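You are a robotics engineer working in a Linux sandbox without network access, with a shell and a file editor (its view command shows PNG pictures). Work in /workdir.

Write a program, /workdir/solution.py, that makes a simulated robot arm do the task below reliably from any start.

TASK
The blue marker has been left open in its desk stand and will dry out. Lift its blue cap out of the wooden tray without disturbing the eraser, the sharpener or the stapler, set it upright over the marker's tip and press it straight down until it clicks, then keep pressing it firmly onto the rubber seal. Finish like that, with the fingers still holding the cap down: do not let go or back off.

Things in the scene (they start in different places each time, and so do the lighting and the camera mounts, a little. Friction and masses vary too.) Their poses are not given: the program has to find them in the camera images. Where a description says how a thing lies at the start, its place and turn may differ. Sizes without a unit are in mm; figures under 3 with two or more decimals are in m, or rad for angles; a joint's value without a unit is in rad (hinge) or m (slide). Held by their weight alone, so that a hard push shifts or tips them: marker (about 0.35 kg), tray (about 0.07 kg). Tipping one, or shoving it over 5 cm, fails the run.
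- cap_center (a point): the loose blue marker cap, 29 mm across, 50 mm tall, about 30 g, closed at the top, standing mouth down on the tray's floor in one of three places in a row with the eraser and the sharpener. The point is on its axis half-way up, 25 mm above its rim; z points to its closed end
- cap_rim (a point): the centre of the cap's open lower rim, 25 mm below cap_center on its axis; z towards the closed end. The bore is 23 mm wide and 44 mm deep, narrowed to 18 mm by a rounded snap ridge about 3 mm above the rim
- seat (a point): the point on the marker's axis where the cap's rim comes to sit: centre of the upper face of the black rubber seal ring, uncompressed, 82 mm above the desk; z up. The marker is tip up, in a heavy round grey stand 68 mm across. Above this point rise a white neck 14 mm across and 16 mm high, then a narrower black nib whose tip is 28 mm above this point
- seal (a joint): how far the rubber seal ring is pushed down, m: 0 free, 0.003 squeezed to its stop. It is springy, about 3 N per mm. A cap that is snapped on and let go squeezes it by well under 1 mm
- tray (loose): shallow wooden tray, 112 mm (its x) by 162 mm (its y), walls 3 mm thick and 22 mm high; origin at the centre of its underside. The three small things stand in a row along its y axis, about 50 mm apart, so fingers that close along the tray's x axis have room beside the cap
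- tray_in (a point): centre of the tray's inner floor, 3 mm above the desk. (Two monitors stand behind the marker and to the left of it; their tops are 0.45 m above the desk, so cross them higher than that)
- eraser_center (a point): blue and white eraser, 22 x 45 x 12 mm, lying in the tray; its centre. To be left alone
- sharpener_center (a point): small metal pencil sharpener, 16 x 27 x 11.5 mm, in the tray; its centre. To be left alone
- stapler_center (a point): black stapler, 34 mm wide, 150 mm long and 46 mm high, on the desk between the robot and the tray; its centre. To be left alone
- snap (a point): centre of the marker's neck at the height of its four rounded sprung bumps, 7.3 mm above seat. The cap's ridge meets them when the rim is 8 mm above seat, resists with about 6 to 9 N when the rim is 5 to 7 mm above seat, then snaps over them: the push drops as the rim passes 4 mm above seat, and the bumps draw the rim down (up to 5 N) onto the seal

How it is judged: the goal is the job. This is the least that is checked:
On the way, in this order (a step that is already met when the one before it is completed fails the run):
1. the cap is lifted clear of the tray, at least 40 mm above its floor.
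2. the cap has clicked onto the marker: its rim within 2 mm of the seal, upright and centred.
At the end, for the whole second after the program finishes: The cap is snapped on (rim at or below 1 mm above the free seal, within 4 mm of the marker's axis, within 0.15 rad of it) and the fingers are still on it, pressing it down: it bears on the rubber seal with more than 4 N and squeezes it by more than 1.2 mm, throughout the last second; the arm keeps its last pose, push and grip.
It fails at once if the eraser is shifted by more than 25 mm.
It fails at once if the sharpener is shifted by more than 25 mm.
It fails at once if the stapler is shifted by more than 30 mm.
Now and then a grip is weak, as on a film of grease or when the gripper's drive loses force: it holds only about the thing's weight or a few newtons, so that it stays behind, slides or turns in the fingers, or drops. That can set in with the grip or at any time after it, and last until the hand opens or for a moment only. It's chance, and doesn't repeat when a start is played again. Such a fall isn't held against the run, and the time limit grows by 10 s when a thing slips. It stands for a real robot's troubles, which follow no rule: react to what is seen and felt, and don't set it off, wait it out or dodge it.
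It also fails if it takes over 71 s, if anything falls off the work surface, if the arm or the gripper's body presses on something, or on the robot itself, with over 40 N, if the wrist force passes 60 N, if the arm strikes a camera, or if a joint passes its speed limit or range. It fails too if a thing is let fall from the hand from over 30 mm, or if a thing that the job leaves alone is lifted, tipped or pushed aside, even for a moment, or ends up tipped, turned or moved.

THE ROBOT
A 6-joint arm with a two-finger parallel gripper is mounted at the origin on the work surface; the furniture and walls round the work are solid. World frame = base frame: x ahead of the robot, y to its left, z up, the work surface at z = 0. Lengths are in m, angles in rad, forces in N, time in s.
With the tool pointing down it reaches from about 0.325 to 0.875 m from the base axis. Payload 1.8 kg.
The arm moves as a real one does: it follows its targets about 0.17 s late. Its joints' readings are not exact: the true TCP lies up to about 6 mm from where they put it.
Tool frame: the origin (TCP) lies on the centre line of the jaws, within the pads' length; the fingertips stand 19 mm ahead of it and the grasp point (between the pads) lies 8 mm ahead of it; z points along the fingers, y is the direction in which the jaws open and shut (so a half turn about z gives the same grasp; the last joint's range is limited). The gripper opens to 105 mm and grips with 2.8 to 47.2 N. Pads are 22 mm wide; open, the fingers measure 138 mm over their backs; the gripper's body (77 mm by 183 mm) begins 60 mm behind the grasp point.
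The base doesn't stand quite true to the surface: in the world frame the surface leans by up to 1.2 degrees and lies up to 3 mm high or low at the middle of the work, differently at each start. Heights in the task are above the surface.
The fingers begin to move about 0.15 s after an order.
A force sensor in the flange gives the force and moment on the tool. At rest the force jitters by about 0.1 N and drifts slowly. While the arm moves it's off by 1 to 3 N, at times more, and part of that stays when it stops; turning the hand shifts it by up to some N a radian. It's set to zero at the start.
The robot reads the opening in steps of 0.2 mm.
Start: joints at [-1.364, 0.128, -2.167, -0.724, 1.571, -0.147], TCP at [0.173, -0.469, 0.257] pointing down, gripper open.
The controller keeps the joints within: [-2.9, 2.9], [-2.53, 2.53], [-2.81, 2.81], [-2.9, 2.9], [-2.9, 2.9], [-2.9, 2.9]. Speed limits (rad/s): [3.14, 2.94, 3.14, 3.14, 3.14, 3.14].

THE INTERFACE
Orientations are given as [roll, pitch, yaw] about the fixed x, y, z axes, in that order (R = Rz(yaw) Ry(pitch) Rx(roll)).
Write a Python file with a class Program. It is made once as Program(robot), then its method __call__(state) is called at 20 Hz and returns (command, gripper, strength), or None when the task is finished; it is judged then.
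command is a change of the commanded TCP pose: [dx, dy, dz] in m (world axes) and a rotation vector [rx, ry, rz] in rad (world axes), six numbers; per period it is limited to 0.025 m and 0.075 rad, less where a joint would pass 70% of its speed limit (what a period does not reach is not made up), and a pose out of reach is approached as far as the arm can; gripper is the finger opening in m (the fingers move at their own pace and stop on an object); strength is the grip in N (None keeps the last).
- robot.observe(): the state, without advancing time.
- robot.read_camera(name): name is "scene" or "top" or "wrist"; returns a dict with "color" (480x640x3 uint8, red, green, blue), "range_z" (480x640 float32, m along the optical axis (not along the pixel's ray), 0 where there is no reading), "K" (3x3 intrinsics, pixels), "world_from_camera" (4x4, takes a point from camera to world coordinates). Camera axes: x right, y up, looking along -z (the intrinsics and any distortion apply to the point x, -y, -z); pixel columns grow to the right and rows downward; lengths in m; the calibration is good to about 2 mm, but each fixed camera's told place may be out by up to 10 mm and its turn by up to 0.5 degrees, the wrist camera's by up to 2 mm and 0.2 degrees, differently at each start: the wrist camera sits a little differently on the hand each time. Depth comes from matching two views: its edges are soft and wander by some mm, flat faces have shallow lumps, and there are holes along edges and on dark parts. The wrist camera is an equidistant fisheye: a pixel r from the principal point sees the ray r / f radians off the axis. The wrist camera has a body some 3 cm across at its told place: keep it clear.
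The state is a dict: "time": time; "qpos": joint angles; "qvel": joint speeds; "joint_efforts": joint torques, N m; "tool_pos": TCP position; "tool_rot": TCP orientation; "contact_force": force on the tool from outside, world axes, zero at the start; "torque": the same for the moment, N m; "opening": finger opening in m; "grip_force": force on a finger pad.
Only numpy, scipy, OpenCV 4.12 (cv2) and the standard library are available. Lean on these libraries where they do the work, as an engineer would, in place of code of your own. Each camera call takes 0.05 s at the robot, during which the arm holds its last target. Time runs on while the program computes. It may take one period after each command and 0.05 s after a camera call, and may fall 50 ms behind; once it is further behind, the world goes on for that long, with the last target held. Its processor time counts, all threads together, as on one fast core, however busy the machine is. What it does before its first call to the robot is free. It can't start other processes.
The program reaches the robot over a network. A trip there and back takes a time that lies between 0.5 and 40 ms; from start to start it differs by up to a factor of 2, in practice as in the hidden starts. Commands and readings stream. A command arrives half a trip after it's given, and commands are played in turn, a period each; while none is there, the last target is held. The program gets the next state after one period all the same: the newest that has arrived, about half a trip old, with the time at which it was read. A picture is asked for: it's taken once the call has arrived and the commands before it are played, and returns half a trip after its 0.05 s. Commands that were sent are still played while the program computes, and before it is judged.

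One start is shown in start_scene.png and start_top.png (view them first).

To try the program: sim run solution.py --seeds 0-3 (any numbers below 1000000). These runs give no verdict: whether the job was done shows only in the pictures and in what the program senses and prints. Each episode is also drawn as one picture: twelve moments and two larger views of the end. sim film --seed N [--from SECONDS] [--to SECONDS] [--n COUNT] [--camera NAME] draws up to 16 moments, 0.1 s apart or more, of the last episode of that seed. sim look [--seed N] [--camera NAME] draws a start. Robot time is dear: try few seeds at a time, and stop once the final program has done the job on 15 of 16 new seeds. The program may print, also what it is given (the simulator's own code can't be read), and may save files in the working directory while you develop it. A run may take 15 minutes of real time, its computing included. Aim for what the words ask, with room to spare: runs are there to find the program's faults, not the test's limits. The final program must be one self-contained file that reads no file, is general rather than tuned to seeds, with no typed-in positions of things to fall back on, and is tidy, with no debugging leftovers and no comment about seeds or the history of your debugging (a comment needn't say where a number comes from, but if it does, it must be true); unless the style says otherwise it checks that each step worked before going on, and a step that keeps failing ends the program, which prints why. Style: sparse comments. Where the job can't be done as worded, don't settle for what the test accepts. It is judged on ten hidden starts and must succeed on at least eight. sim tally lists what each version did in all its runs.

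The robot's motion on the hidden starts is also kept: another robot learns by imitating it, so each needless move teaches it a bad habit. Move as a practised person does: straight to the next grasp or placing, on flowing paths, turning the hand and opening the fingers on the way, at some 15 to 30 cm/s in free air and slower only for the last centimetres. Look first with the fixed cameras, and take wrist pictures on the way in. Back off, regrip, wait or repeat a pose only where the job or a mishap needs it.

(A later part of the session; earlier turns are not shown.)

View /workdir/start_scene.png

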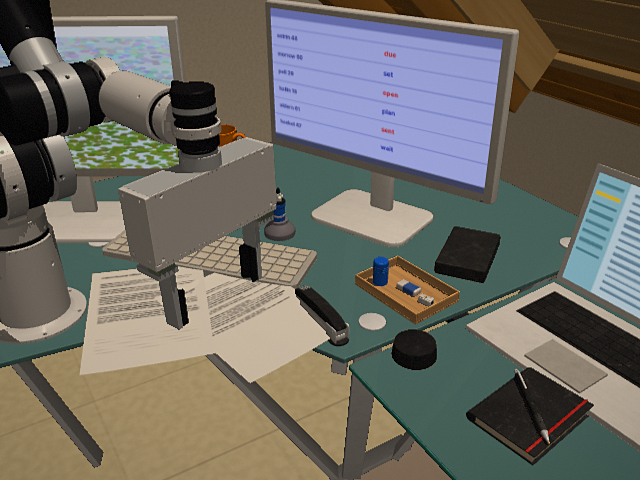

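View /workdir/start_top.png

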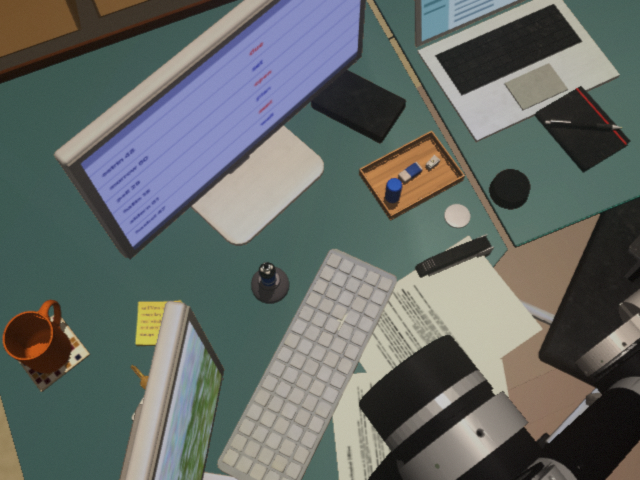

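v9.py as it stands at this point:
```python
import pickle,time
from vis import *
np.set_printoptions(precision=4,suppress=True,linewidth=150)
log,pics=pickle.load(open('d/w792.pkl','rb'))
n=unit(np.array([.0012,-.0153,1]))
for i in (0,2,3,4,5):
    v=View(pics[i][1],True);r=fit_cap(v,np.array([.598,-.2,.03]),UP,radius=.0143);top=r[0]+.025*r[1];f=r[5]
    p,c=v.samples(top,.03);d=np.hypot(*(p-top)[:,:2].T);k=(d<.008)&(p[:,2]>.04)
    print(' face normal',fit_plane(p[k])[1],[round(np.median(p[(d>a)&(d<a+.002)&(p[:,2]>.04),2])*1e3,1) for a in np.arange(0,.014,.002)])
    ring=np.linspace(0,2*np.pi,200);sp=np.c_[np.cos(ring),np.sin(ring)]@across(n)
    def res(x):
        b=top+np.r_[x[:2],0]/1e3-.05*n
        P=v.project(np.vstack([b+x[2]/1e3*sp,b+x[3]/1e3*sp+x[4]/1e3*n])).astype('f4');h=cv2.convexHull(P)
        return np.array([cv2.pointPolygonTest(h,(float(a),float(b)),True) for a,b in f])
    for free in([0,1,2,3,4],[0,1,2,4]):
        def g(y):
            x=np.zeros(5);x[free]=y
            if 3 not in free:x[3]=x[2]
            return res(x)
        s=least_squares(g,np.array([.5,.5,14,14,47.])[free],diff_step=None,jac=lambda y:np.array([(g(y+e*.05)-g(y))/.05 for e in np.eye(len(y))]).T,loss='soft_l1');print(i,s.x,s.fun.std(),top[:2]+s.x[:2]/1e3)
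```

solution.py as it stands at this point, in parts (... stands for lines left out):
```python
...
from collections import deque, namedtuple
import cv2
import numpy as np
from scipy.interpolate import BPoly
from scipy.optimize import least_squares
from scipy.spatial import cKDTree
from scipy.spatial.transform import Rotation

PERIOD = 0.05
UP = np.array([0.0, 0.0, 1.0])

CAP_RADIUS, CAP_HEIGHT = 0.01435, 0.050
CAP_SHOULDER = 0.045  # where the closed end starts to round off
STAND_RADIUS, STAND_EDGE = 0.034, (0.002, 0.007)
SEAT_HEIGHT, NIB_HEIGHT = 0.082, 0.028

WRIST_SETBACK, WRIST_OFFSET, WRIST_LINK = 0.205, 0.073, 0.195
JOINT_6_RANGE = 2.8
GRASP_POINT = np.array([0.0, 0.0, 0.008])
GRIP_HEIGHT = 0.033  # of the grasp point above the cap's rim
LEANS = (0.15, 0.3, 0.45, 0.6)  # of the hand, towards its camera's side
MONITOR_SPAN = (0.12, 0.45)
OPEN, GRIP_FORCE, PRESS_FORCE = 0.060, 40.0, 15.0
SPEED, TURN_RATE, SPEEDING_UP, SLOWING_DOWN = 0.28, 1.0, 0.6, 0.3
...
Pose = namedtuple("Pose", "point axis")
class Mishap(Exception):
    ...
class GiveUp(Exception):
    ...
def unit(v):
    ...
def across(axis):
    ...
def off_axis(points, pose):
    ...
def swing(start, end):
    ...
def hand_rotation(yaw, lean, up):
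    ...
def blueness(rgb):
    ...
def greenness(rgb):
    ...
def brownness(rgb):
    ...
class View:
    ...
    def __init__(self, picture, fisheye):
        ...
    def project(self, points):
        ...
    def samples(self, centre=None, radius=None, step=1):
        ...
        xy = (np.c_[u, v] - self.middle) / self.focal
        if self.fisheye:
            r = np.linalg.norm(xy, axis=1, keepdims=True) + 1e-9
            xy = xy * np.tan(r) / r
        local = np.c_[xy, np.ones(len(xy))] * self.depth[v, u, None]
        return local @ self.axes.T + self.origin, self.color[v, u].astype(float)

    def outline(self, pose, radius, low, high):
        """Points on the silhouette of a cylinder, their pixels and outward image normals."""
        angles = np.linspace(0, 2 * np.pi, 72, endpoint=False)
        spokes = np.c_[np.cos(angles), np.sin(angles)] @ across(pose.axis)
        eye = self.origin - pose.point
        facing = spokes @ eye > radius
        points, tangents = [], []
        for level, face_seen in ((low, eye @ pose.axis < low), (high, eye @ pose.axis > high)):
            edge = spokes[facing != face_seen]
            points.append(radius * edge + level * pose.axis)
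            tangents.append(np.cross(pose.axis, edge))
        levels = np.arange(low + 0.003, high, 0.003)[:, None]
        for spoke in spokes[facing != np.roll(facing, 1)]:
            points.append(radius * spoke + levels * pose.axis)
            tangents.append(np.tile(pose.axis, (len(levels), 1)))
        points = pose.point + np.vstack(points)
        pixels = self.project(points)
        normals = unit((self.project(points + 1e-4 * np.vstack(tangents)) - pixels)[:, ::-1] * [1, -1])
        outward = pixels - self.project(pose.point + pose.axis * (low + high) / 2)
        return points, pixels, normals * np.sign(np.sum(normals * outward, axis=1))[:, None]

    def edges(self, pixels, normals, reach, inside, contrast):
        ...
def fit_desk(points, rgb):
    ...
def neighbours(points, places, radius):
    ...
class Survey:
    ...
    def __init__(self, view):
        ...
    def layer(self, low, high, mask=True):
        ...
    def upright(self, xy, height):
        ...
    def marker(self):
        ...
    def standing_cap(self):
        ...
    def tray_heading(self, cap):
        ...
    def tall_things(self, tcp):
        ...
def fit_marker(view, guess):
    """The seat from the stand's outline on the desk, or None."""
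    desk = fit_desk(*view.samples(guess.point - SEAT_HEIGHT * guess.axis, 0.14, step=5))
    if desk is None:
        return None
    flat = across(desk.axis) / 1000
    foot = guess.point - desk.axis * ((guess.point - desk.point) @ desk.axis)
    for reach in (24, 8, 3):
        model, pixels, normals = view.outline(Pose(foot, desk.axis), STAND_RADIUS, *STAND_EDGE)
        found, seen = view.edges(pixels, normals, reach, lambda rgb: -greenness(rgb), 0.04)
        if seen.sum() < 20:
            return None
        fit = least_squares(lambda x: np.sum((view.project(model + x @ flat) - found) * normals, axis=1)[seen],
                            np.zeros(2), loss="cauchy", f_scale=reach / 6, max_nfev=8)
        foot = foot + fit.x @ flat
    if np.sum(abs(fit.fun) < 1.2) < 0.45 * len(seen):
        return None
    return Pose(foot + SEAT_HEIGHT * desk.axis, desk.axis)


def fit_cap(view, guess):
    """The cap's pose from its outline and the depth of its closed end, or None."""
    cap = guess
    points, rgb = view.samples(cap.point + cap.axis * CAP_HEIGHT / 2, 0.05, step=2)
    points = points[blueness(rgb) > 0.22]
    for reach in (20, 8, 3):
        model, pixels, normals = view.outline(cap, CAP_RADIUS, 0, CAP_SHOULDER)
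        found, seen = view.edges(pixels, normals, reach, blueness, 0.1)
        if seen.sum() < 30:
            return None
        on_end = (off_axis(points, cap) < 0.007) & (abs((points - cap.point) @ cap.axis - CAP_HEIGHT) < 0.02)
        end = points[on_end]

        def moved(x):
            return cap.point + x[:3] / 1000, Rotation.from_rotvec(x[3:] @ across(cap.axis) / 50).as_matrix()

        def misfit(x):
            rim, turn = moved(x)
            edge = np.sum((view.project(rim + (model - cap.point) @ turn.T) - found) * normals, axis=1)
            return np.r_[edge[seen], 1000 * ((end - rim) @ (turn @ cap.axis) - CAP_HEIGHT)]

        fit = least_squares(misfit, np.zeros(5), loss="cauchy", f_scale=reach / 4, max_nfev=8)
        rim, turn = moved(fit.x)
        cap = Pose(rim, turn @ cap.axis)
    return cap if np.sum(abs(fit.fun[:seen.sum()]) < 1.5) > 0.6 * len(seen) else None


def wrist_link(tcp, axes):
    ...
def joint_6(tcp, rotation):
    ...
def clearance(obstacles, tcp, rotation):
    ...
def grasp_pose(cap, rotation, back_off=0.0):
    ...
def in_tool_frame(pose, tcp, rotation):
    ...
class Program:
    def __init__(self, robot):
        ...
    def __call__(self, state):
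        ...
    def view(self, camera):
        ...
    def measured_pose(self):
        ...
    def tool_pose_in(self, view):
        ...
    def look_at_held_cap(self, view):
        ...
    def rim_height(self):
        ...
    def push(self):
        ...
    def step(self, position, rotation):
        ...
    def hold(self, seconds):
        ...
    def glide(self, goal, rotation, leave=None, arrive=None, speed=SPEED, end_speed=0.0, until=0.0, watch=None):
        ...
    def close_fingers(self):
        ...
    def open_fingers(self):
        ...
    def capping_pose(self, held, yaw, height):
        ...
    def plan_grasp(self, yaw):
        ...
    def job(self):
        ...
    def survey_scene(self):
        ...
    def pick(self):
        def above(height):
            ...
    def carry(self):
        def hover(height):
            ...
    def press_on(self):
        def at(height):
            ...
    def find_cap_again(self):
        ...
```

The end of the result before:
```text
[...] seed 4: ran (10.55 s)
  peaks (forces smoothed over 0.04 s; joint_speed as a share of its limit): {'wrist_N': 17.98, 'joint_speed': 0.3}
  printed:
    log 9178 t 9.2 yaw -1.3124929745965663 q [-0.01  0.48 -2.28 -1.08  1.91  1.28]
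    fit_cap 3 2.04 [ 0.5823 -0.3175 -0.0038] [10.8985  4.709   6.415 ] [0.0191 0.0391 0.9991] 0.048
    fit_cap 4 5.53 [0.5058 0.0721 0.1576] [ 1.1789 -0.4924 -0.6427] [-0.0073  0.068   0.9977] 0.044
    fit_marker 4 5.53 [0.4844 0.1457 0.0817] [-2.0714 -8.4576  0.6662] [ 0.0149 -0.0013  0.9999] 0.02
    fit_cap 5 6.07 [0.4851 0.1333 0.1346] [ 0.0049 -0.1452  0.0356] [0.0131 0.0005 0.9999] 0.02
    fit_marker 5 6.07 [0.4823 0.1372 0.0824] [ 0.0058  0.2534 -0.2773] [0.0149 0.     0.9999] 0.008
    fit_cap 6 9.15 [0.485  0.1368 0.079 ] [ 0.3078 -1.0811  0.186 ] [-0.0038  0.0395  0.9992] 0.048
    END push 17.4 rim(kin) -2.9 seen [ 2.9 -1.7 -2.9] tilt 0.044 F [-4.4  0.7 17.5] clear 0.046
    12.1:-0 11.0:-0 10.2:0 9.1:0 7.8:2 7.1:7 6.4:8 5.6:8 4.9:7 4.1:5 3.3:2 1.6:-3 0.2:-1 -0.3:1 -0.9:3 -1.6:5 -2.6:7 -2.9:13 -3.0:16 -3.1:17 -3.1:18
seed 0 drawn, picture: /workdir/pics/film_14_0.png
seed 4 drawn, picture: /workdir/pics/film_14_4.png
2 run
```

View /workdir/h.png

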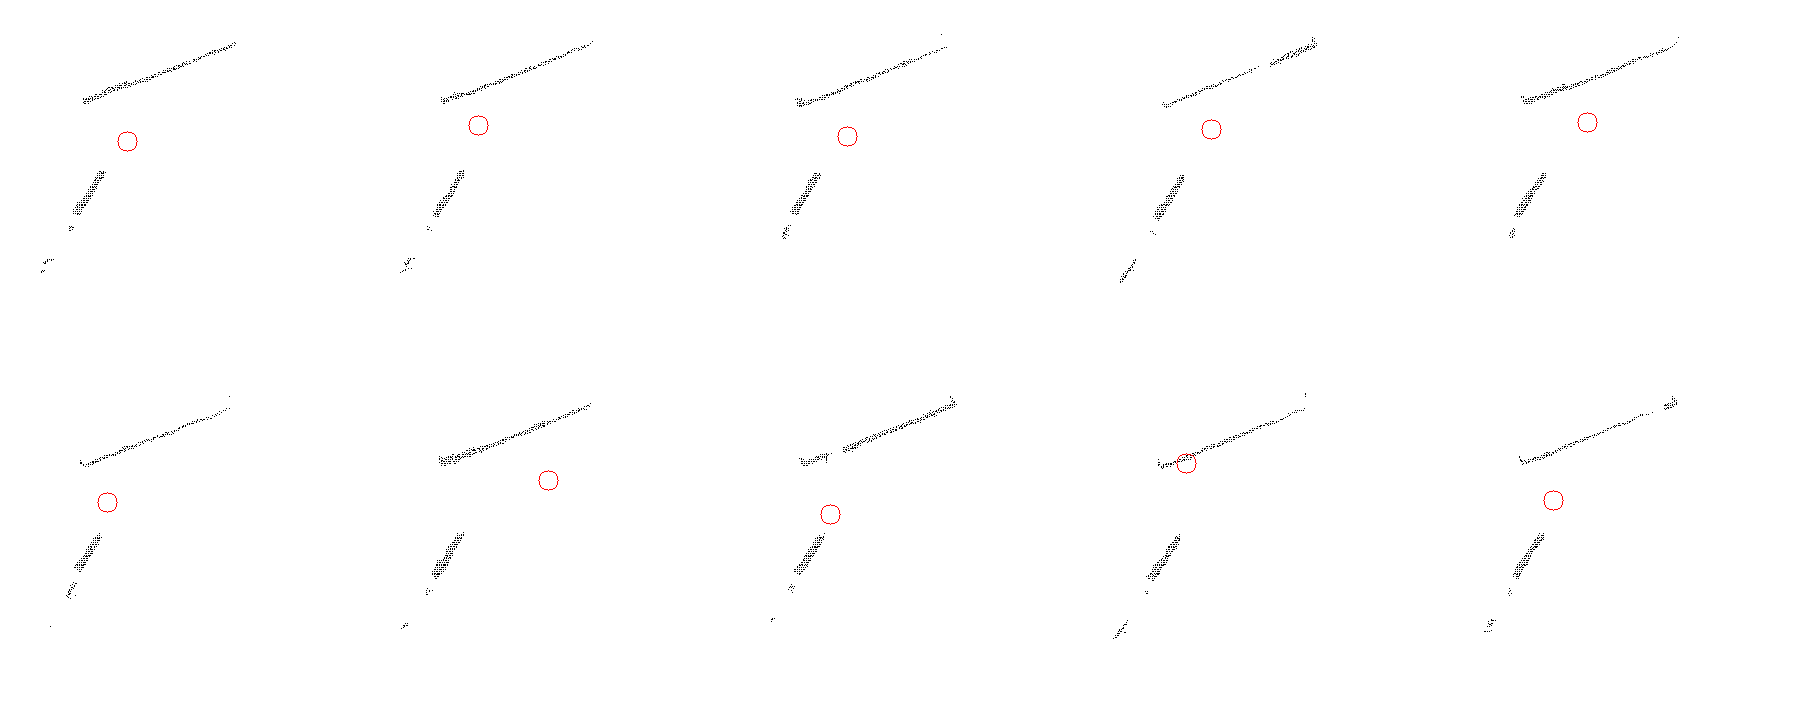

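```bash
cd /workdir; cat > l.py <<'E'
import pickle,sys,numpy as np
np.set_printoptions(precision=1,suppress=True,linewidth=170,floatmode='fixed')
log,pics,ev=pickle.load(open(f'd/r{sys.argv[1]}.pkl','rb'))
for st,p,ex,op in log[::int(sys.argv[4]) if len(sys.argv)>4 else 1]:
    if float(sys.argv[2])<st['time']<float(sys.argv[3]): print('%.2f'%st['time'],p*1e3,(st['tool_pos']-p)*1e3,st['contact_force'],'%.1f %.1f'%(st['opening']*1e3,st['grip_force']),op,ex and np.array(ex)*[1e3,1])
E
python3 l.py 7925 2 9; python3 l.py 9178 0 20 2
```

View /workdir/pics/film_14_0.png

View /workdir/pics/film_14_4.png

```text
2.02 [ 549.9 -232.9  150.5] [-52.7 -33.2  24.8] [ 2.2 -0.2  0.6] 60.1 0.0 0.06 None
2.08 [ 558.9 -227.3  145.3] [-51.0 -31.4  25.4] [ 1.6 -0.5  0.5] 60.1 0.0 0.06 None
2.12 [ 567.2 -222.1  139.8] [-48.3 -29.6  26.3] [ 1.0 -0.3  1.1] 60.1 0.0 0.06 None
2.17 [ 574.6 -217.5  134.2] [-44.9 -27.5  27.5] [ 0.9 -0.5  1.2] 60.1 0.0 0.06 None
2.23 [ 581.9 -212.6  127.1] [-42.0 -26.0  29.7] [ 1.2 -0.6  1.5] 60.1 0.0 0.06 None
2.36 [ 587.4 -208.3  119.1] [-25.2 -15.5  23.6] [2.3 0.4 0.4] 60.1 0.0 0.06 None
2.41 [ 591.4 -205.0  110.7] [-24.5 -15.3  27.4] [ 2.1 -0.3  0.1] 60.1 0.0 0.06 None
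2.46 [ 594.1 -202.5  102.4] [-22.2 -15.3  32.9] [ 1.5 -0.5  0.7] 60.1 0.0 0.06 None
2.51 [ 595.8 -200.8   94.4] [-18.1 -14.5  37.8] [ 1.1 -1.3  1.2] 60.1 0.0 0.06 None
2.56 [ 596.7 -199.8   86.9] [-13.6 -12.6  40.4] [ 2.1 -0.6  2.4] 60.1 0.0 0.06 None
2.61 [ 597.1 -199.3   80.1] [-9.7 -9.8 40.2] [ 2.2 -0.7  1.3] 60.1 0.0 0.06 None
2.66 [ 597.2 -199.2   76.1] [-6.6 -6.9 35.9] [ 2.2 -0.2  1.3] 60.1 0.0 0.06 None
2.71 [ 597.2 -199.2   70.7] [-4.6 -4.5 32.8] [1.9 0.1 0.5] 60.1 0.0 0.06 None
2.76 [ 597.2 -199.1   65.0] [-3.2 -2.7 30.3] [2.7 0.6 0.1] 60.1 0.0 0.06 None
2.81 [ 597.2 -199.2   60.0] [-2.5 -1.5 27.9] [ 2.1 -0.3  0.5] 60.1 0.0 0.06 None
2.86 [ 597.2 -199.2   55.8] [-1.8 -0.9 25.9] [ 1.7 -0.5  1.1] 60.1 0.0 0.06 None
2.91 [ 597.2 -199.2   52.4] [-1.0 -0.8 24.0] [ 2.3 -1.0  1.1] 60.1 0.0 0.06 None
2.96 [ 597.2 -199.2   49.7] [-0.4 -0.8 21.5] [ 1.9 -0.3  1.5] 60.1 0.0 0.06 None
3.01 [ 597.2 -199.2   47.8] [-0.2 -0.8 18.3] [ 1.3 -1.2  1.3] 60.1 0.0 0.06 None
3.06 [ 597.2 -199.2   46.6] [-0.2 -0.8 14.5] [ 2.3 -0.5  1.3] 60.1 0.0 0.06 None
3.11 [ 597.2 -199.2   46.1] [-0.3 -0.7 10.6] [2.5 0.3 0.9] 60.1 0.0 0.06 None
3.16 [ 597.2 -199.2   46.1] [-0.4 -0.6  7.0] [ 1.6 -0.6  0.2] 60.1 0.0 0.0 None
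3.21 [ 597.2 -199.2   46.1] [-0.4 -0.6  4.3] [ 1.7 -0.8  0.6] 60.1 0.0 0.0 None
3.26 [ 597.2 -199.2   46.1] [-0.4 -0.5  2.6] [ 2.1 -0.3  1.1] 60.1 0.0 0.0 None
3.31 [ 597.2 -199.2   46.1] [-0.3 -0.5  1.7] [ 2.0 -0.6  0.7] 60.1 0.0 0.0 None
3.36 [ 597.2 -199.2   46.1] [-0.1 -0.6  1.4] [ 1.6 -0.6  1.0] 58.7 0.0 0.0 None
3.41 [ 597.2 -199.2   46.1] [ 0.1 -0.6  1.5] [ 1.3 -0.7  1.1] 52.3 0.0 0.0 None
3.46 [ 597.2 -199.2   46.1] [ 0.3 -0.7  1.6] [ 1.6 -0.3  1.4] 43.8 0.0 0.0 None
3.51 [ 597.2 -199.2   46.1] [ 0.4 -0.7  1.7] [ 1.7 -0.4  1.0] 34.6 0.0 0.0 None
3.56 [ 597.2 -199.2   46.1] [ 0.4 -0.7  1.7] [ 1.6 -0.4  1.3] 27.5 40.1 0.0 None
3.61 [ 597.2 -199.2   46.1] [ 0.4 -0.7  1.7] [ 1.3 -0.3  1.1] 27.5 40.0 0.0 None
3.66 [ 597.2 -199.2   47.6] [ 0.4 -0.7  0.2] [ 1.6 -0.5  1.1] 27.5 40.0 0.0 None
3.71 [ 597.1 -199.1   50.6] [ 0.4 -0.8 -2.8] [ 1.5 -0.4  0.7] 27.3 40.0 0.0 None
3.76 [ 597.0 -198.8   55.1] [ 0.6 -1.1 -7.3] [ 1.4 -0.4  0.9] 27.7 7.1 0.0 None
3.81 [ 596.7 -198.1   61.1] [  0.9  -1.8 -13.2] [ 1.2 -0.5  0.7] 27.7 1.3 0.0 None
3.86 [ 596.1 -196.8   68.4] [  1.4  -3.1 -20.6] [ 1.4 -0.5  1.3] 27.7 0.7 0.0 None
3.91 [ 595.1 -194.5   77.1] [  2.4  -5.4 -28.9] [ 2.2 -0.3  0.3] 27.7 0.6 0.0 None
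3.96 [ 593.6 -191.0   86.8] [  3.4  -8.6 -37.0] [ 1.6 -0.2 -0.4] 27.7 0.6 0.0 None
4.01 [ 591.3 -185.8   97.4] [  5.6 -13.3 -43.0] [ 1.7  0.2 -0.7] 27.7 0.6 0.0 None
4.06 [ 588.3 -178.9  108.6] [  9.7 -19.7 -46.2] [ 2.3 -1.1  1.0] 27.7 0.6 0.0 None
4.11 [ 584.7 -170.7  119.3] [ 13.9 -26.7 -47.3] [ 2.8 -1.1  1.0] 23.3 0.0 0.0 None
4.16 [ 584.7 -170.7  119.3] [ 13.2 -23.9 -37.4] [ 2.4 -2.7  0.3] 9.2 0.0 0.0 None
0.34 [ 181.0 -465.6  253.2] [-7.9 -2.9  3.3] [ 0.3 -0.2 -0.1] 105.3 0.0 0.06 None
0.44 [ 192.9 -461.3  248.5] [-19.7  -7.2   8.0] [-0.8 -0.2  0.2] 104.7 0.0 0.06 None
0.54 [ 210.2 -455.0  242.2] [-33.0 -13.0  15.3] [-1.2  0.1 -0.1] 90.7 0.0 0.06 None
0.64 [ 233.1 -446.7  234.8] [-45.4 -18.9  21.6] [-0.4 -0.3  0.9] 72.2 0.0 0.06 None
0.74 [ 258.5 -437.5  227.2] [-55.5 -22.1  22.4] [-0.4 -0.1  0.2] 61.5 0.0 0.06 None
0.84 [ 283.9 -428.2  220.1] [-61.3 -22.3  20.2] [0.3 0.4 0.2] 60.1 0.0 0.06 None
0.94 [ 309.5 -418.9  213.4] [-63.6 -21.8  18.1] [ 0.1  1.5 -1.2] 60.1 0.0 0.06 None
1.04 [ 335.1 -409.6  206.8] [-63.9 -22.8  18.2] [-0.3  0.5 -0.3] 60.1 0.0 0.06 None
1.14 [ 360.6 -400.3  200.3] [-64.0 -23.0  17.9] [-0.6  1.3 -0.1] 60.1 0.0 0.06 None
1.24 [ 386.2 -391.1  193.6] [-64.0 -23.1  17.9] [0.5 0.2 0.3] 60.1 0.0 0.06 None
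1.34 [ 411.7 -381.8  186.7] [-63.9 -23.2  18.3] [ 0.5  0.5 -0.1] 60.1 0.0 0.06 None
1.44 [ 437.1 -372.6  179.3] [-63.7 -23.3  19.1] [ 0.9  0.8 -0.9] 60.1 0.0 0.06 None
1.54 [ 462.3 -363.4  171.4] [-63.4 -23.3  20.3] [-0.5  0.0 -0.9] 60.1 0.0 0.06 None
1.64 [ 487.3 -354.3  162.5] [-63.0 -23.3  22.1] [-0.7  0.6  0.2] 60.1 0.0 0.06 None
1.74 [ 511.8 -345.4  152.3] [-62.2 -23.2  24.7] [-0.6  0.7 -1.0] 60.1 0.0 0.06 None
1.84 [ 533.6 -337.5  141.2] [-59.0 -22.1  27.3] [0.5 1.0 0.3] 60.1 0.0 0.06 None
1.94 [ 551.7 -330.9  129.2] [-53.9 -18.7  28.5] [-0.6  0.2  0.7] 60.1 0.0 0.06 None
2.04 [ 567.7 -325.0  116.2] [-47.7 -15.8  30.1] [-0.3  0.9  0.2] 60.1 0.0 0.06 None
2.23 [ 581.8 -319.2  103.2] [-32.2  -9.5  22.2] [-0.7  1.4 -0.7] 60.1 0.0 0.06 None
2.33 [ 590.6 -315.4   89.2] [-29.3 -11.0  31.0] [-1.1  1.6  0.5] 60.1 0.0 0.06 None
2.42 [ 593.5 -314.1   75.6] [-18.9  -8.6  35.8] [-0.4  1.1  0.5] 60.1 0.0 0.06 None
2.52 [ 593.7 -314.0   69.3] [-9.3 -3.8 27.9] [-0.5  1.4  0.2] 60.1 0.0 0.06 None
2.62 [ 593.7 -314.0   58.7] [-4.4 -0.8 24.1] [-0.5  1.3 -0.3] 60.1 0.0 0.06 None
2.73 [ 593.6 -314.0   50.6] [-2.0 -0.2 22.4] [-0.7  1.7 -0.1] 60.1 0.0 0.06 None
2.83 [ 593.6 -314.1   45.4] [-0.5 -0.8 19.4] [-0.4  1.4  0.5] 60.1 0.0 0.06 None
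2.92 [ 593.6 -314.1   43.3] [-0.3 -0.8 12.6] [-0.3  2.2  0.5] 60.1 0.0 0.06 None
3.02 [ 593.6 -314.1   43.2] [-0.5 -0.5  5.5] [-0.8  1.1 -0.4] 60.1 0.0 0.0 None
3.12 [ 593.6 -314.1   43.2] [-0.5 -0.4  1.7] [-0.6  1.8 -0.1] 60.1 0.0 0.0 None
3.23 [ 593.6 -314.1   43.2] [-0.1 -0.6  1.2] [-0.2  1.6 -0.1] 59.3 0.0 0.0 None
3.33 [ 593.6 -314.1   43.2] [ 0.3 -0.7  1.5] [-0.4  1.2  0.0] 45.2 0.0 0.0 None
3.42 [ 593.6 -314.1   43.2] [ 0.3 -0.7  1.5] [-0.0  1.4  0.1] 27.9 40.3 0.0 None
3.52 [ 593.6 -314.0   44.7] [ 0.3 -0.8  0.0] [-0.2  1.2  0.1] 27.7 40.0 0.0 None
3.62 [ 593.4 -313.4   52.2] [ 0.4 -1.4 -7.5] [-0.4  1.4  0.1] 27.7 40.0 0.0 None
3.73 [ 592.7 -310.1   65.2] [  1.2  -4.7 -20.5] [-0.2  1.2  0.2] 27.7 40.0 0.0 None
3.83 [ 590.6 -301.3   82.4] [  3.0 -13.3 -36.1] [-0.3  1.1 -1.3] 27.7 40.0 0.0 None
3.92 [ 586.8 -284.8  101.4] [  7.7 -28.2 -43.4] [-0.4  0.7 -1.5] 27.7 40.0 0.0 None
4.03 [ 581.7 -263.1  118.4] [ 12.5 -43.8 -42.1] [-0.6  0.3 -1.6] 27.7 40.0 0.0 None
4.12 [ 576.2 -239.6  132.4] [ 15.4 -54.5 -37.1] [-0.0  0.1 -1.8] 27.7 40.0 0.0 None
4.22 [ 570.5 -214.8  144.2] [ 17.3 -60.4 -30.6] [ 0.4  0.6 -0.7] 27.7 40.0 0.0 None
4.33 [ 564.5 -189.4  154.4] [ 18.6 -63.6 -24.6] [-0.3  0.3 -1.5] 27.7 40.0 0.0 None
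4.42 [ 558.5 -163.5  163.1] [ 19.3 -65.3 -20.1] [ 0.2  0.2 -0.3] 27.7 40.0 0.0 None
4.53 [ 552.4 -137.3  170.6] [ 19.8 -66.4 -16.6] [ 0.1  1.2 -0.8] 27.7 40.0 0.0 None
4.62 [ 546.2 -110.7  177.2] [ 20.1 -67.0 -13.7] [ 0.0  0.5 -1.1] 27.7 40.0 0.0 None
4.72 [540.0 -84.0 182.8] [ 20.3 -67.5 -11.2] [ 0.5  0.0 -0.9] 27.7 40.0 0.0 None
4.83 [533.7 -57.1 187.5] [ 20.5 -67.9  -8.8] [0.6 0.1 0.7] 27.7 40.0 0.0 None
4.92 [527.4 -30.1 191.3] [ 20.7 -68.2  -6.5] [-0.3  0.3 -0.2] 27.7 40.0 0.0 None
5.03 [521.1  -3.0 194.3] [ 20.6 -68.3  -4.4] [-0.1  0.5 -0.7] 27.7 40.0 0.0 None
5.12 [514.8  24.2 196.2] [ 19.9 -68.0  -2.8] [ 0.4  0.4 -1.4] 27.7 40.0 0.0 None
5.22 [508.7  50.5 197.0] [ 18.5 -66.8  -1.2] [ 0.8 -0.2 -1.6] 27.7 40.0 0.0 None
5.33 [503.2  73.8 196.6] [ 17.9 -62.9   1.7] [-0.1 -0.2 -0.4] 27.7 40.0 0.0 None
5.42 [498.5  94.2 195.1] [ 16.5 -56.8   4.7] [-0.4 -0.2 -1.0] 27.7 40.0 0.0 None
5.53 [494.1 110.8 192.1] [ 15.2 -48.9   7.9] [ 0.1 -0.1 -1.7] 27.7 40.0 0.0 None
5.72 [489.3 122.4 186.0] [ 11.2 -25.8  11.9] [ 0.4 -0.2  0.2] 27.7 40.0 0.0 None
5.82 [485.9 129.3 178.2] [ 11.5 -22.7  18.9] [-0.0 -1.1  0.2] 27.7 40.0 0.0 None
5.92 [484.6 131.9 170.8] [  8.8 -15.0  23.0] [-0.1 -0.8 -0.6] 27.7 40.0 0.0 None
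6.02 [484.4 132.1 167.9] [ 4.7 -7.6 17.4] [ 0.5 -0.1 -0.0] 27.7 40.0 0.0 None
6.20 [484.4 132.3 163.4] [ 0.2 -1.7  6.5] [ 0.5  0.3 -0.8] 27.7 40.0 0.0 None
6.30 [484.2 132.6 157.4] [ 0.2 -1.4 10.7] [ 0.1 -0.4 -0.3] 27.7 40.0 0.0 None
6.40 [484.1 132.8 151.4] [ 1.1 -1.1 15.5] [ 0.4 -0.8  0.3] 27.7 40.0 0.0 None
6.50 [484.1 132.8 148.6] [ 0.9 -0.4 13.3] [ 0.1  0.2 -0.6] 27.7 40.0 0.0 None
6.60 [484.0 132.8 144.8] [ 0.3 -0.2 10.2] [ 0.4  0.1 -0.5] 27.7 40.0 0.0 [30.5 -0.2]
6.70 [484.0 132.8 140.8] [-0.2 -0.3  8.9] [ 0.4 -0.6 -1.1] 27.7 40.0 0.0 [25.1 -0.7]
6.80 [483.9 132.8 136.9] [ 0.2 -0.3 10.0] [ 0.1  0.2 -0.5] 27.7 40.0 0.0 [22.3 -0.1]
6.90 [483.9 132.8 135.6] [ 0.4 -0.4  8.0] [ 0.8  0.0 -0.5] 27.7 40.0 0.0 [19.0 -0.1]
7.00 [483.9 132.8 134.4] [ 0.2 -0.4  5.2] [ 0.4 -0.5 -0.8] 27.7 40.0 0.0 [15.0 -0.4]
7.10 [483.9 132.8 133.2] [-0.1 -0.5  3.5] [ 0.0 -0.6 -0.5] 27.7 40.0 0.0 [12.1 -0.1]
7.20 [483.8 132.8 132.0] [ 0.1 -0.5  3.6] [ 0.4 -0.4 -0.4] 27.7 40.0 0.0 [11.0 -0.1]
7.30 [483.8 132.8 130.8] [ 0.3 -0.5  4.0] [ 0.9 -0.3 -0.3] 27.7 40.0 0.0 [10.2  0.1]
7.40 [483.8 132.8 129.6] [ 0.3 -0.5  4.1] [ 0.5 -0.2 -0.3] 27.7 40.0 0.0 [9.1 0.0]
7.50 [483.8 132.8 128.5] [ 0.2 -0.5  3.9] [-0.8 -0.6  1.4] 27.7 40.0 0.0 [7.8 1.8]
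7.60 [483.8 132.8 127.8] [ 0.7 -0.5  3.9] [-1.8 -0.6  6.3] 27.7 40.0 0.0 [7.1 6.7]
7.70 [483.8 132.8 127.2] [ 1.1 -0.5  3.8] [-2.3 -0.4  8.2] 27.7 40.0 0.0 [6.4 8.5]
7.80 [483.8 132.8 126.7] [ 1.1 -0.5  3.5] [-2.1  0.2  8.1] 27.7 40.0 0.0 [5.6 8.4]
7.90 [483.8 132.8 126.1] [ 1.1 -0.5  3.4] [-1.6  1.0  7.0] 27.7 40.0 0.0 [4.9 7.3]
8.00 [483.7 132.8 125.4] [ 0.9 -0.4  3.4] [-1.2  1.7  4.9] 27.7 40.0 0.0 [4.1 5.3]
8.10 [483.7 132.8 124.4] [ 0.7 -0.5  3.5] [0.6 0.9 1.3] 27.7 40.0 0.0 [3.3 1.7]
8.20 [483.7 132.8 123.2] [-0.2 -0.5  3.0] [ 0.7 -0.3 -3.5] 27.7 40.0 0.0 [ 1.6 -3.1]
8.30 [483.7 132.8 122.0] [-0.6 -0.6  2.8] [-0.4  0.3 -1.5] 27.7 40.0 0.0 [ 0.2 -1.2]
8.40 [483.7 132.8 120.8] [ 0.1 -0.6  3.5] [-1.0  0.1  0.8] 27.7 40.0 0.0 [-0.3  1.1]
8.50 [483.7 132.8 119.8] [ 0.6 -0.6  3.9] [-1.7 -0.1  2.8] 27.7 40.0 0.0 [-0.9  3.1]
8.60 [483.6 132.8 119.0] [ 1.1 -0.6  4.0] [-1.6 -0.4  4.6] 27.7 40.0 0.0 [-1.6  4.9]
8.70 [483.6 132.8 118.3] [ 1.0 -0.6  3.7] [-1.3  0.3  7.2] 27.7 40.0 0.0 [-2.6  7.5]
8.80 [483.6 132.8 118.1] [ 1.5 -0.6  3.5] [-2.6  0.3 12.9] 27.7 40.0 0.0 [-2.9 13.2]
8.90 [483.6 132.8 118.2] [ 2.0 -0.6  3.4] [-3.5  0.3 15.9] 27.7 40.0 0.0 [-3.0 16.2]
9.00 [483.6 132.8 118.4] [ 2.3 -0.6  3.1] [-3.7 -0.1 17.1] 27.7 40.0 0.0 [-3.1 17.3]
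9.10 [483.6 132.8 118.6] [ 2.3 -0.5  2.9] [-3.9  0.3 17.4] 27.7 40.0 0.0 [-3.1 17.7]
```

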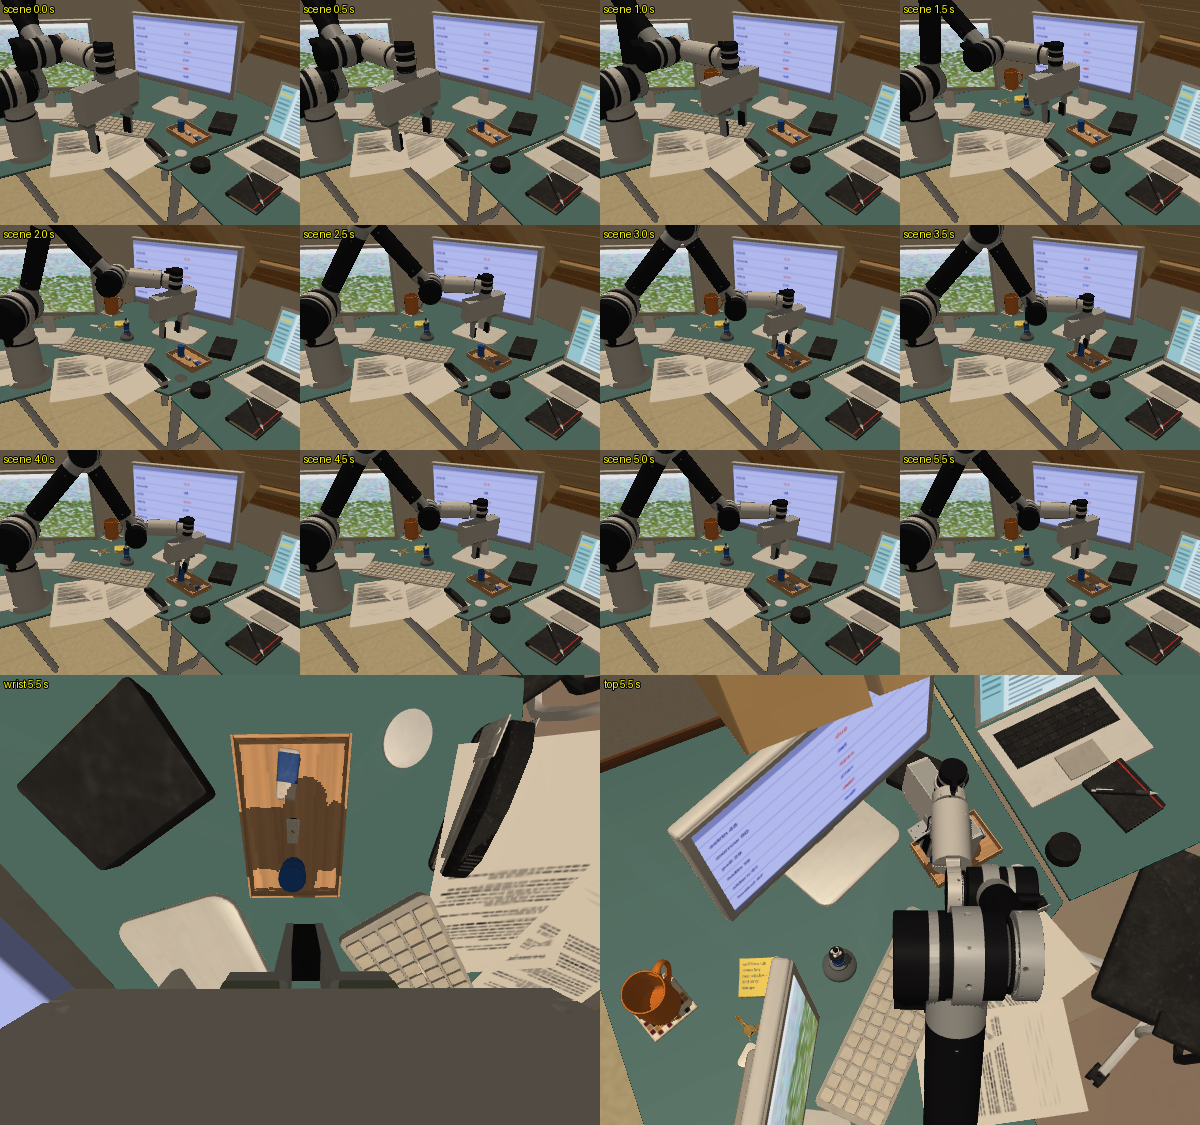

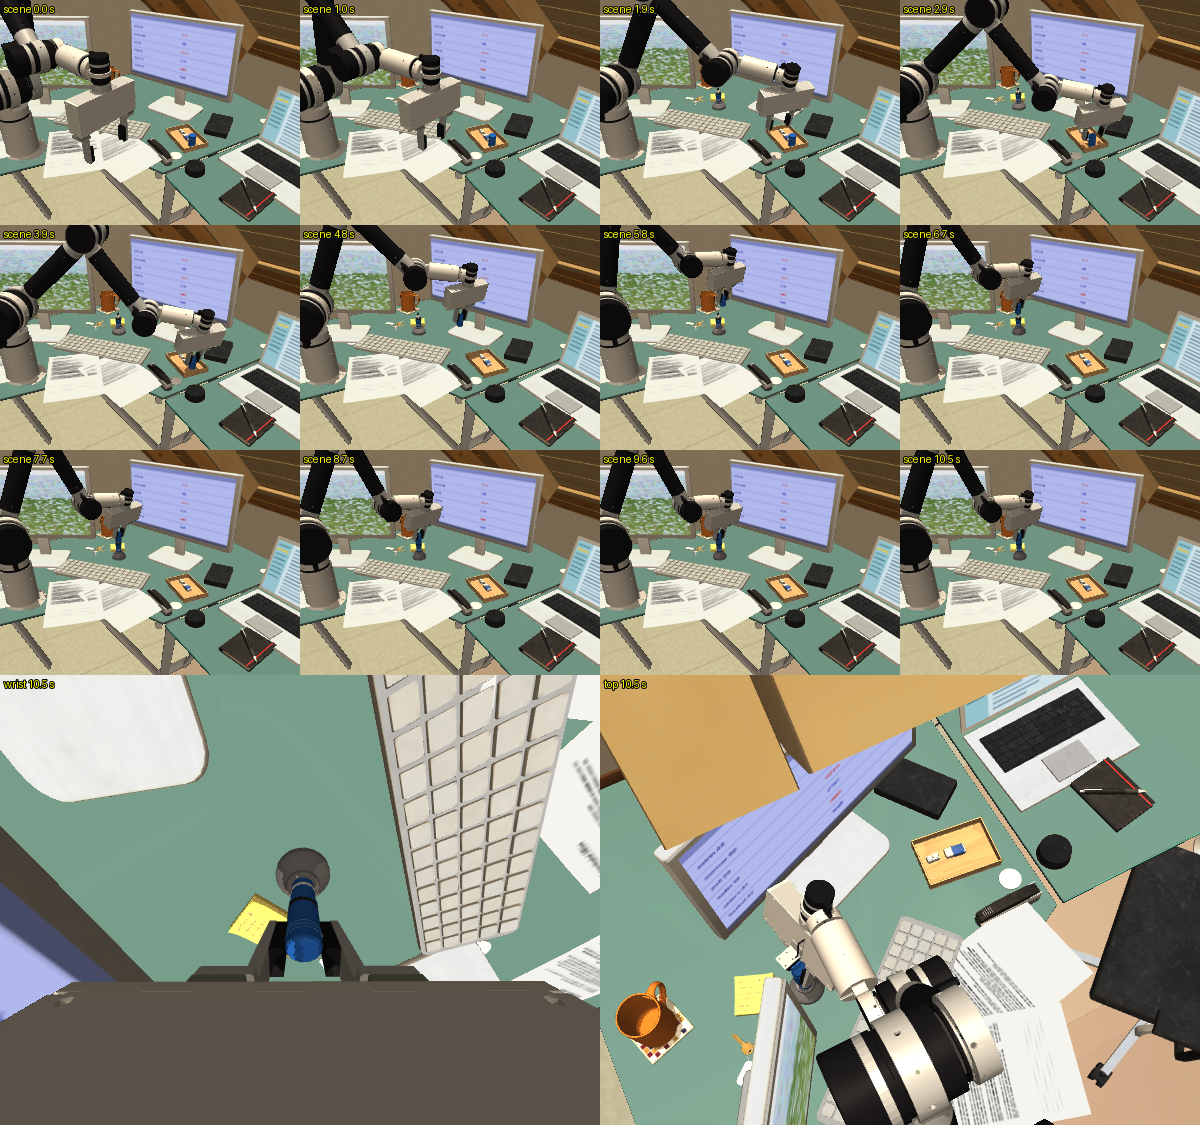

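```bash
cd /workdir; cat > v11.py <<'E'
import pickle
from solution import *
np.set_printoptions(precision=3,suppress=True,linewidth=170)
T=[]
def show(v,cap):
    im=cv2.resize(v.color[...,::-1],None,fx=4,fy=4,interpolation=cv2.INTER_CUBIC);im=(255*(im/255.)**.6).astype('u1')
    for p in v.outline(cap,CAP_RADIUS,0,CAP_SHOULDER)[1]: cv2.circle(im,tuple(((p+.5)*4).astype(int)),1,(0,0,255),-1)
    u,w=(v.project(cap.point+.025*cap.axis)*4).astype(int);T.append(im[w-300:w+300,u-190:u+190])
for r in (7925,9178):
    log,pics,ev=pickle.load(open(f'd/r{r}.pkl','rb'))
    for n,g,res,t,k in ev:
        if n=='fit_cap':
            v=View(pics[k][1],True);show(v,Pose(*res));print(res,fit_desk(*v.samples(res[0],.2,step=4)))
cv2.imwrite('z.png',np.hstack(T))
E
python3 v11.py
```

View /workdir/z.png

```text
(array([ 0.597, -0.197,  0.005]), array([-0.004, -0.024,  1.   ])) Pose(point=array([ 0.572, -0.271,  0.002]), axis=array([ 0.   , -0.016,  1.   ]))
(array([ 0.593, -0.313,  0.003]), array([0.019, 0.039, 0.999])) Pose(point=array([ 0.571, -0.367, -0.   ]), axis=array([ 0.012, -0.002,  1.   ]))
(array([0.507, 0.072, 0.157]), array([-0.007,  0.068,  0.998])) Pose(point=array([ 0.533,  0.108, -0.   ]), axis=array([ 0.015, -0.   ,  1.   ]))
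(array([0.485, 0.133, 0.135]), array([0.013, 0.   , 1.   ])) Pose(point=array([ 0.529,  0.145, -0.001]), axis=array([ 0.015, -0.   ,  1.   ]))
(array([0.485, 0.136, 0.079]), array([-0.004,  0.039,  0.999])) Pose(point=array([ 0.544,  0.137, -0.001]), axis=array([0.015, 0.   , 1.   ]))
```

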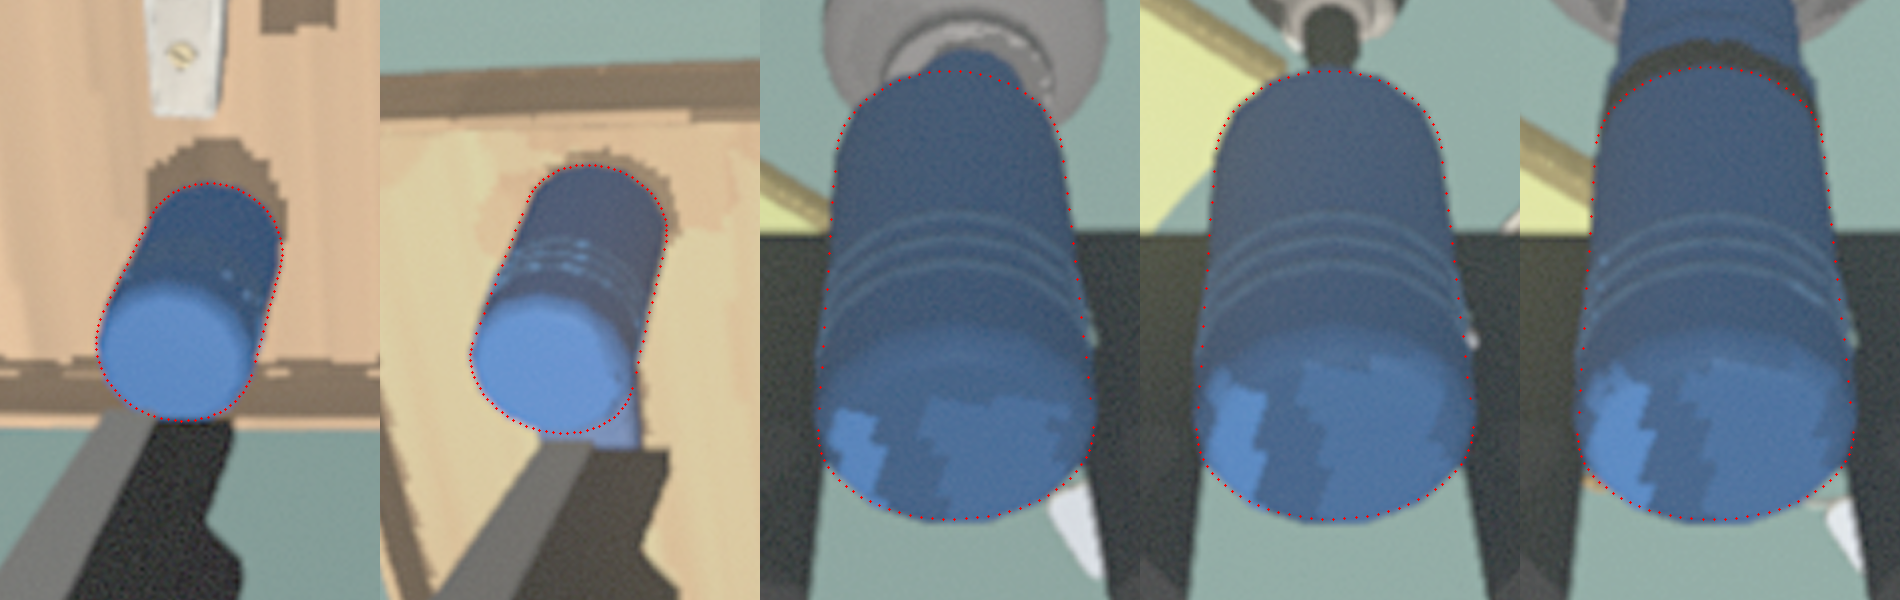

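```bash
cd /workdir; python3 - <<'E'
s=open('solution.py').read()
def between(a,b,new):
    global s
    i=s.index(a);j=s.index(b,i);s=s[:i]+new+s[j:]
between("    def outline","        points = pose.point + np.vstack",'''    def outline(self, pose, radius, low, high, fillet=0.0):
        """Points on the silhouette of a round-topped cylinder, their pixels and outward image normals."""
        angles = np.linspace(0, 2 * np.pi, 72, endpoint=False)
        spokes = np.c_[np.cos(angles), np.sin(angles)] @ across(pose.axis)
        eye = self.origin - pose.point
        side, height = spokes @ eye - radius, eye @ pose.axis
        facing = side > 0
        slope = np.arctan2(abs(side), abs(height - high))[:, None]
        top = (radius - fillet * (1 - np.cos(slope))) * spokes + (high - fillet * (1 - np.sin(slope))) * pose.axis
        points, tangents = [], []
        for ring, face_seen in ((radius * spokes + low * pose.axis, height < low), (top, height > high)):
            points.append(ring[facing != face_seen])
            tangents.append(np.cross(pose.axis, spokes[facing != face_seen]))
        levels = np.arange(low + 0.003, high - fillet, 0.003)[:, None]
        for spoke in spokes[facing != np.roll(facing, 1)]:
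            points.append(radius * spoke + levels * pose.axis)
            tangents.append(np.tile(pose.axis, (len(levels), 1)))
''')
between("CAP_RADIUS, CAP_HEIGHT =","STAND_RADIUS","CAP_RADIUS, CAP_HEIGHT, CAP_FILLET = 0.01435, 0.050, 0.005\n")
s=s.replace("CAP_RADIUS, 0, CAP_SHOULDER","CAP_RADIUS, 0, CAP_HEIGHT, CAP_FILLET")
open('solution.py','w').write(s)
E
cat > v12.py <<'E'
import pickle,solution as S
from solution import *
np.set_printoptions(precision=3,suppress=True,linewidth=200)
C=[]
log,pics=pickle.load(open('d/w792.pkl','rb'))
for i in (0,2,3,4,5): C.append((View(pics[i][1],True),Pose(np.array([.5964,-.1977,.004]),unit(np.array([.001,-.0153,1])))))
for r,n0 in ((7925,[0,-.016,1]),(9178,[.012,-.002,1])):
    log,pics,ev=pickle.load(open(f'd/r{r}.pkl','rb'))
    for n,g,res,t,k in ev[:2]:
        if n=='fit_cap': C.append((View(pics[k][1],True),Pose(res[0],unit(np.array(n0)) if k==3 else g[1]+[-.005,-.006,0])))
for R in(.0141,.01435):
 for f in(.003,.004,.005,.006,.007):
    S.CAP_FILLET=f;S.CAP_RADIUS=R;o=[];o2=[]
    for v,g in C:
        c=fit_cap(v,g);h=v.origin-g.point;h[2]=0;h=unit(h);o.append((c.axis-g.axis)@h);o2.append((c.point-g.point)@h*1e3)
    print(R,f,np.array(o),np.array(o2).round(1))
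E
python3 v12.py
```

```text
0.0141 0.003 [0.058 0.027 0.026 0.029 0.027 0.038 0.022 0.022] [-0.8 -0.4 -0.4 -0.4 -0.4  0.3 -0.   0.2]
0.0141 0.004 [0.04  0.02  0.017 0.017 0.015 0.025 0.005 0.   ] [-0.7 -0.3 -0.4 -0.4 -0.4  0.3  0.1  0.3]
0.0141 0.005 [ 0.021  0.012  0.008  0.004  0.002  0.013 -0.015 -0.022] [-0.7 -0.3 -0.3 -0.4 -0.4  0.3  0.2  0.4]
0.0141 0.006 [ 0.002  0.005 -0.002 -0.009 -0.011  0.    -0.033 -0.043] [-0.5 -0.3 -0.3 -0.3 -0.3  0.4  0.3  0.5]
0.0141 0.007 [-0.02  -0.003 -0.012 -0.022 -0.024 -0.014 -0.053 -0.065] [-0.4 -0.3 -0.3 -0.3 -0.3  0.5  0.5  0.6]
0.01435 0.003 [0.08  0.04  0.04  0.045 0.042 0.056 0.037 0.041] [-1.2 -0.7 -0.7 -0.8 -0.8 -0.2 -0.4 -0.3]
0.01435 0.004 [0.061 0.034 0.032 0.033 0.03  0.043 0.023 0.022] [-1.3 -0.7 -0.7 -0.8 -0.8 -0.1 -0.4 -0.2]
0.01435 0.005 [ 0.043  0.027  0.023  0.021  0.018  0.03   0.008 -0.   ] [-1.1 -0.7 -0.7 -0.8 -0.7 -0.1 -0.3 -0.1]
0.01435 0.006 [ 0.024  0.02   0.013  0.009  0.006  0.018 -0.012 -0.02 ] [-1.  -0.7 -0.7 -0.7 -0.7 -0.  -0.2 -0. ]
0.01435 0.007 [ 0.004  0.012  0.003 -0.005 -0.008  0.004 -0.032 -0.042] [-0.9 -0.7 -0.6 -0.7 -0.7  0.1 -0.   0.1]
```

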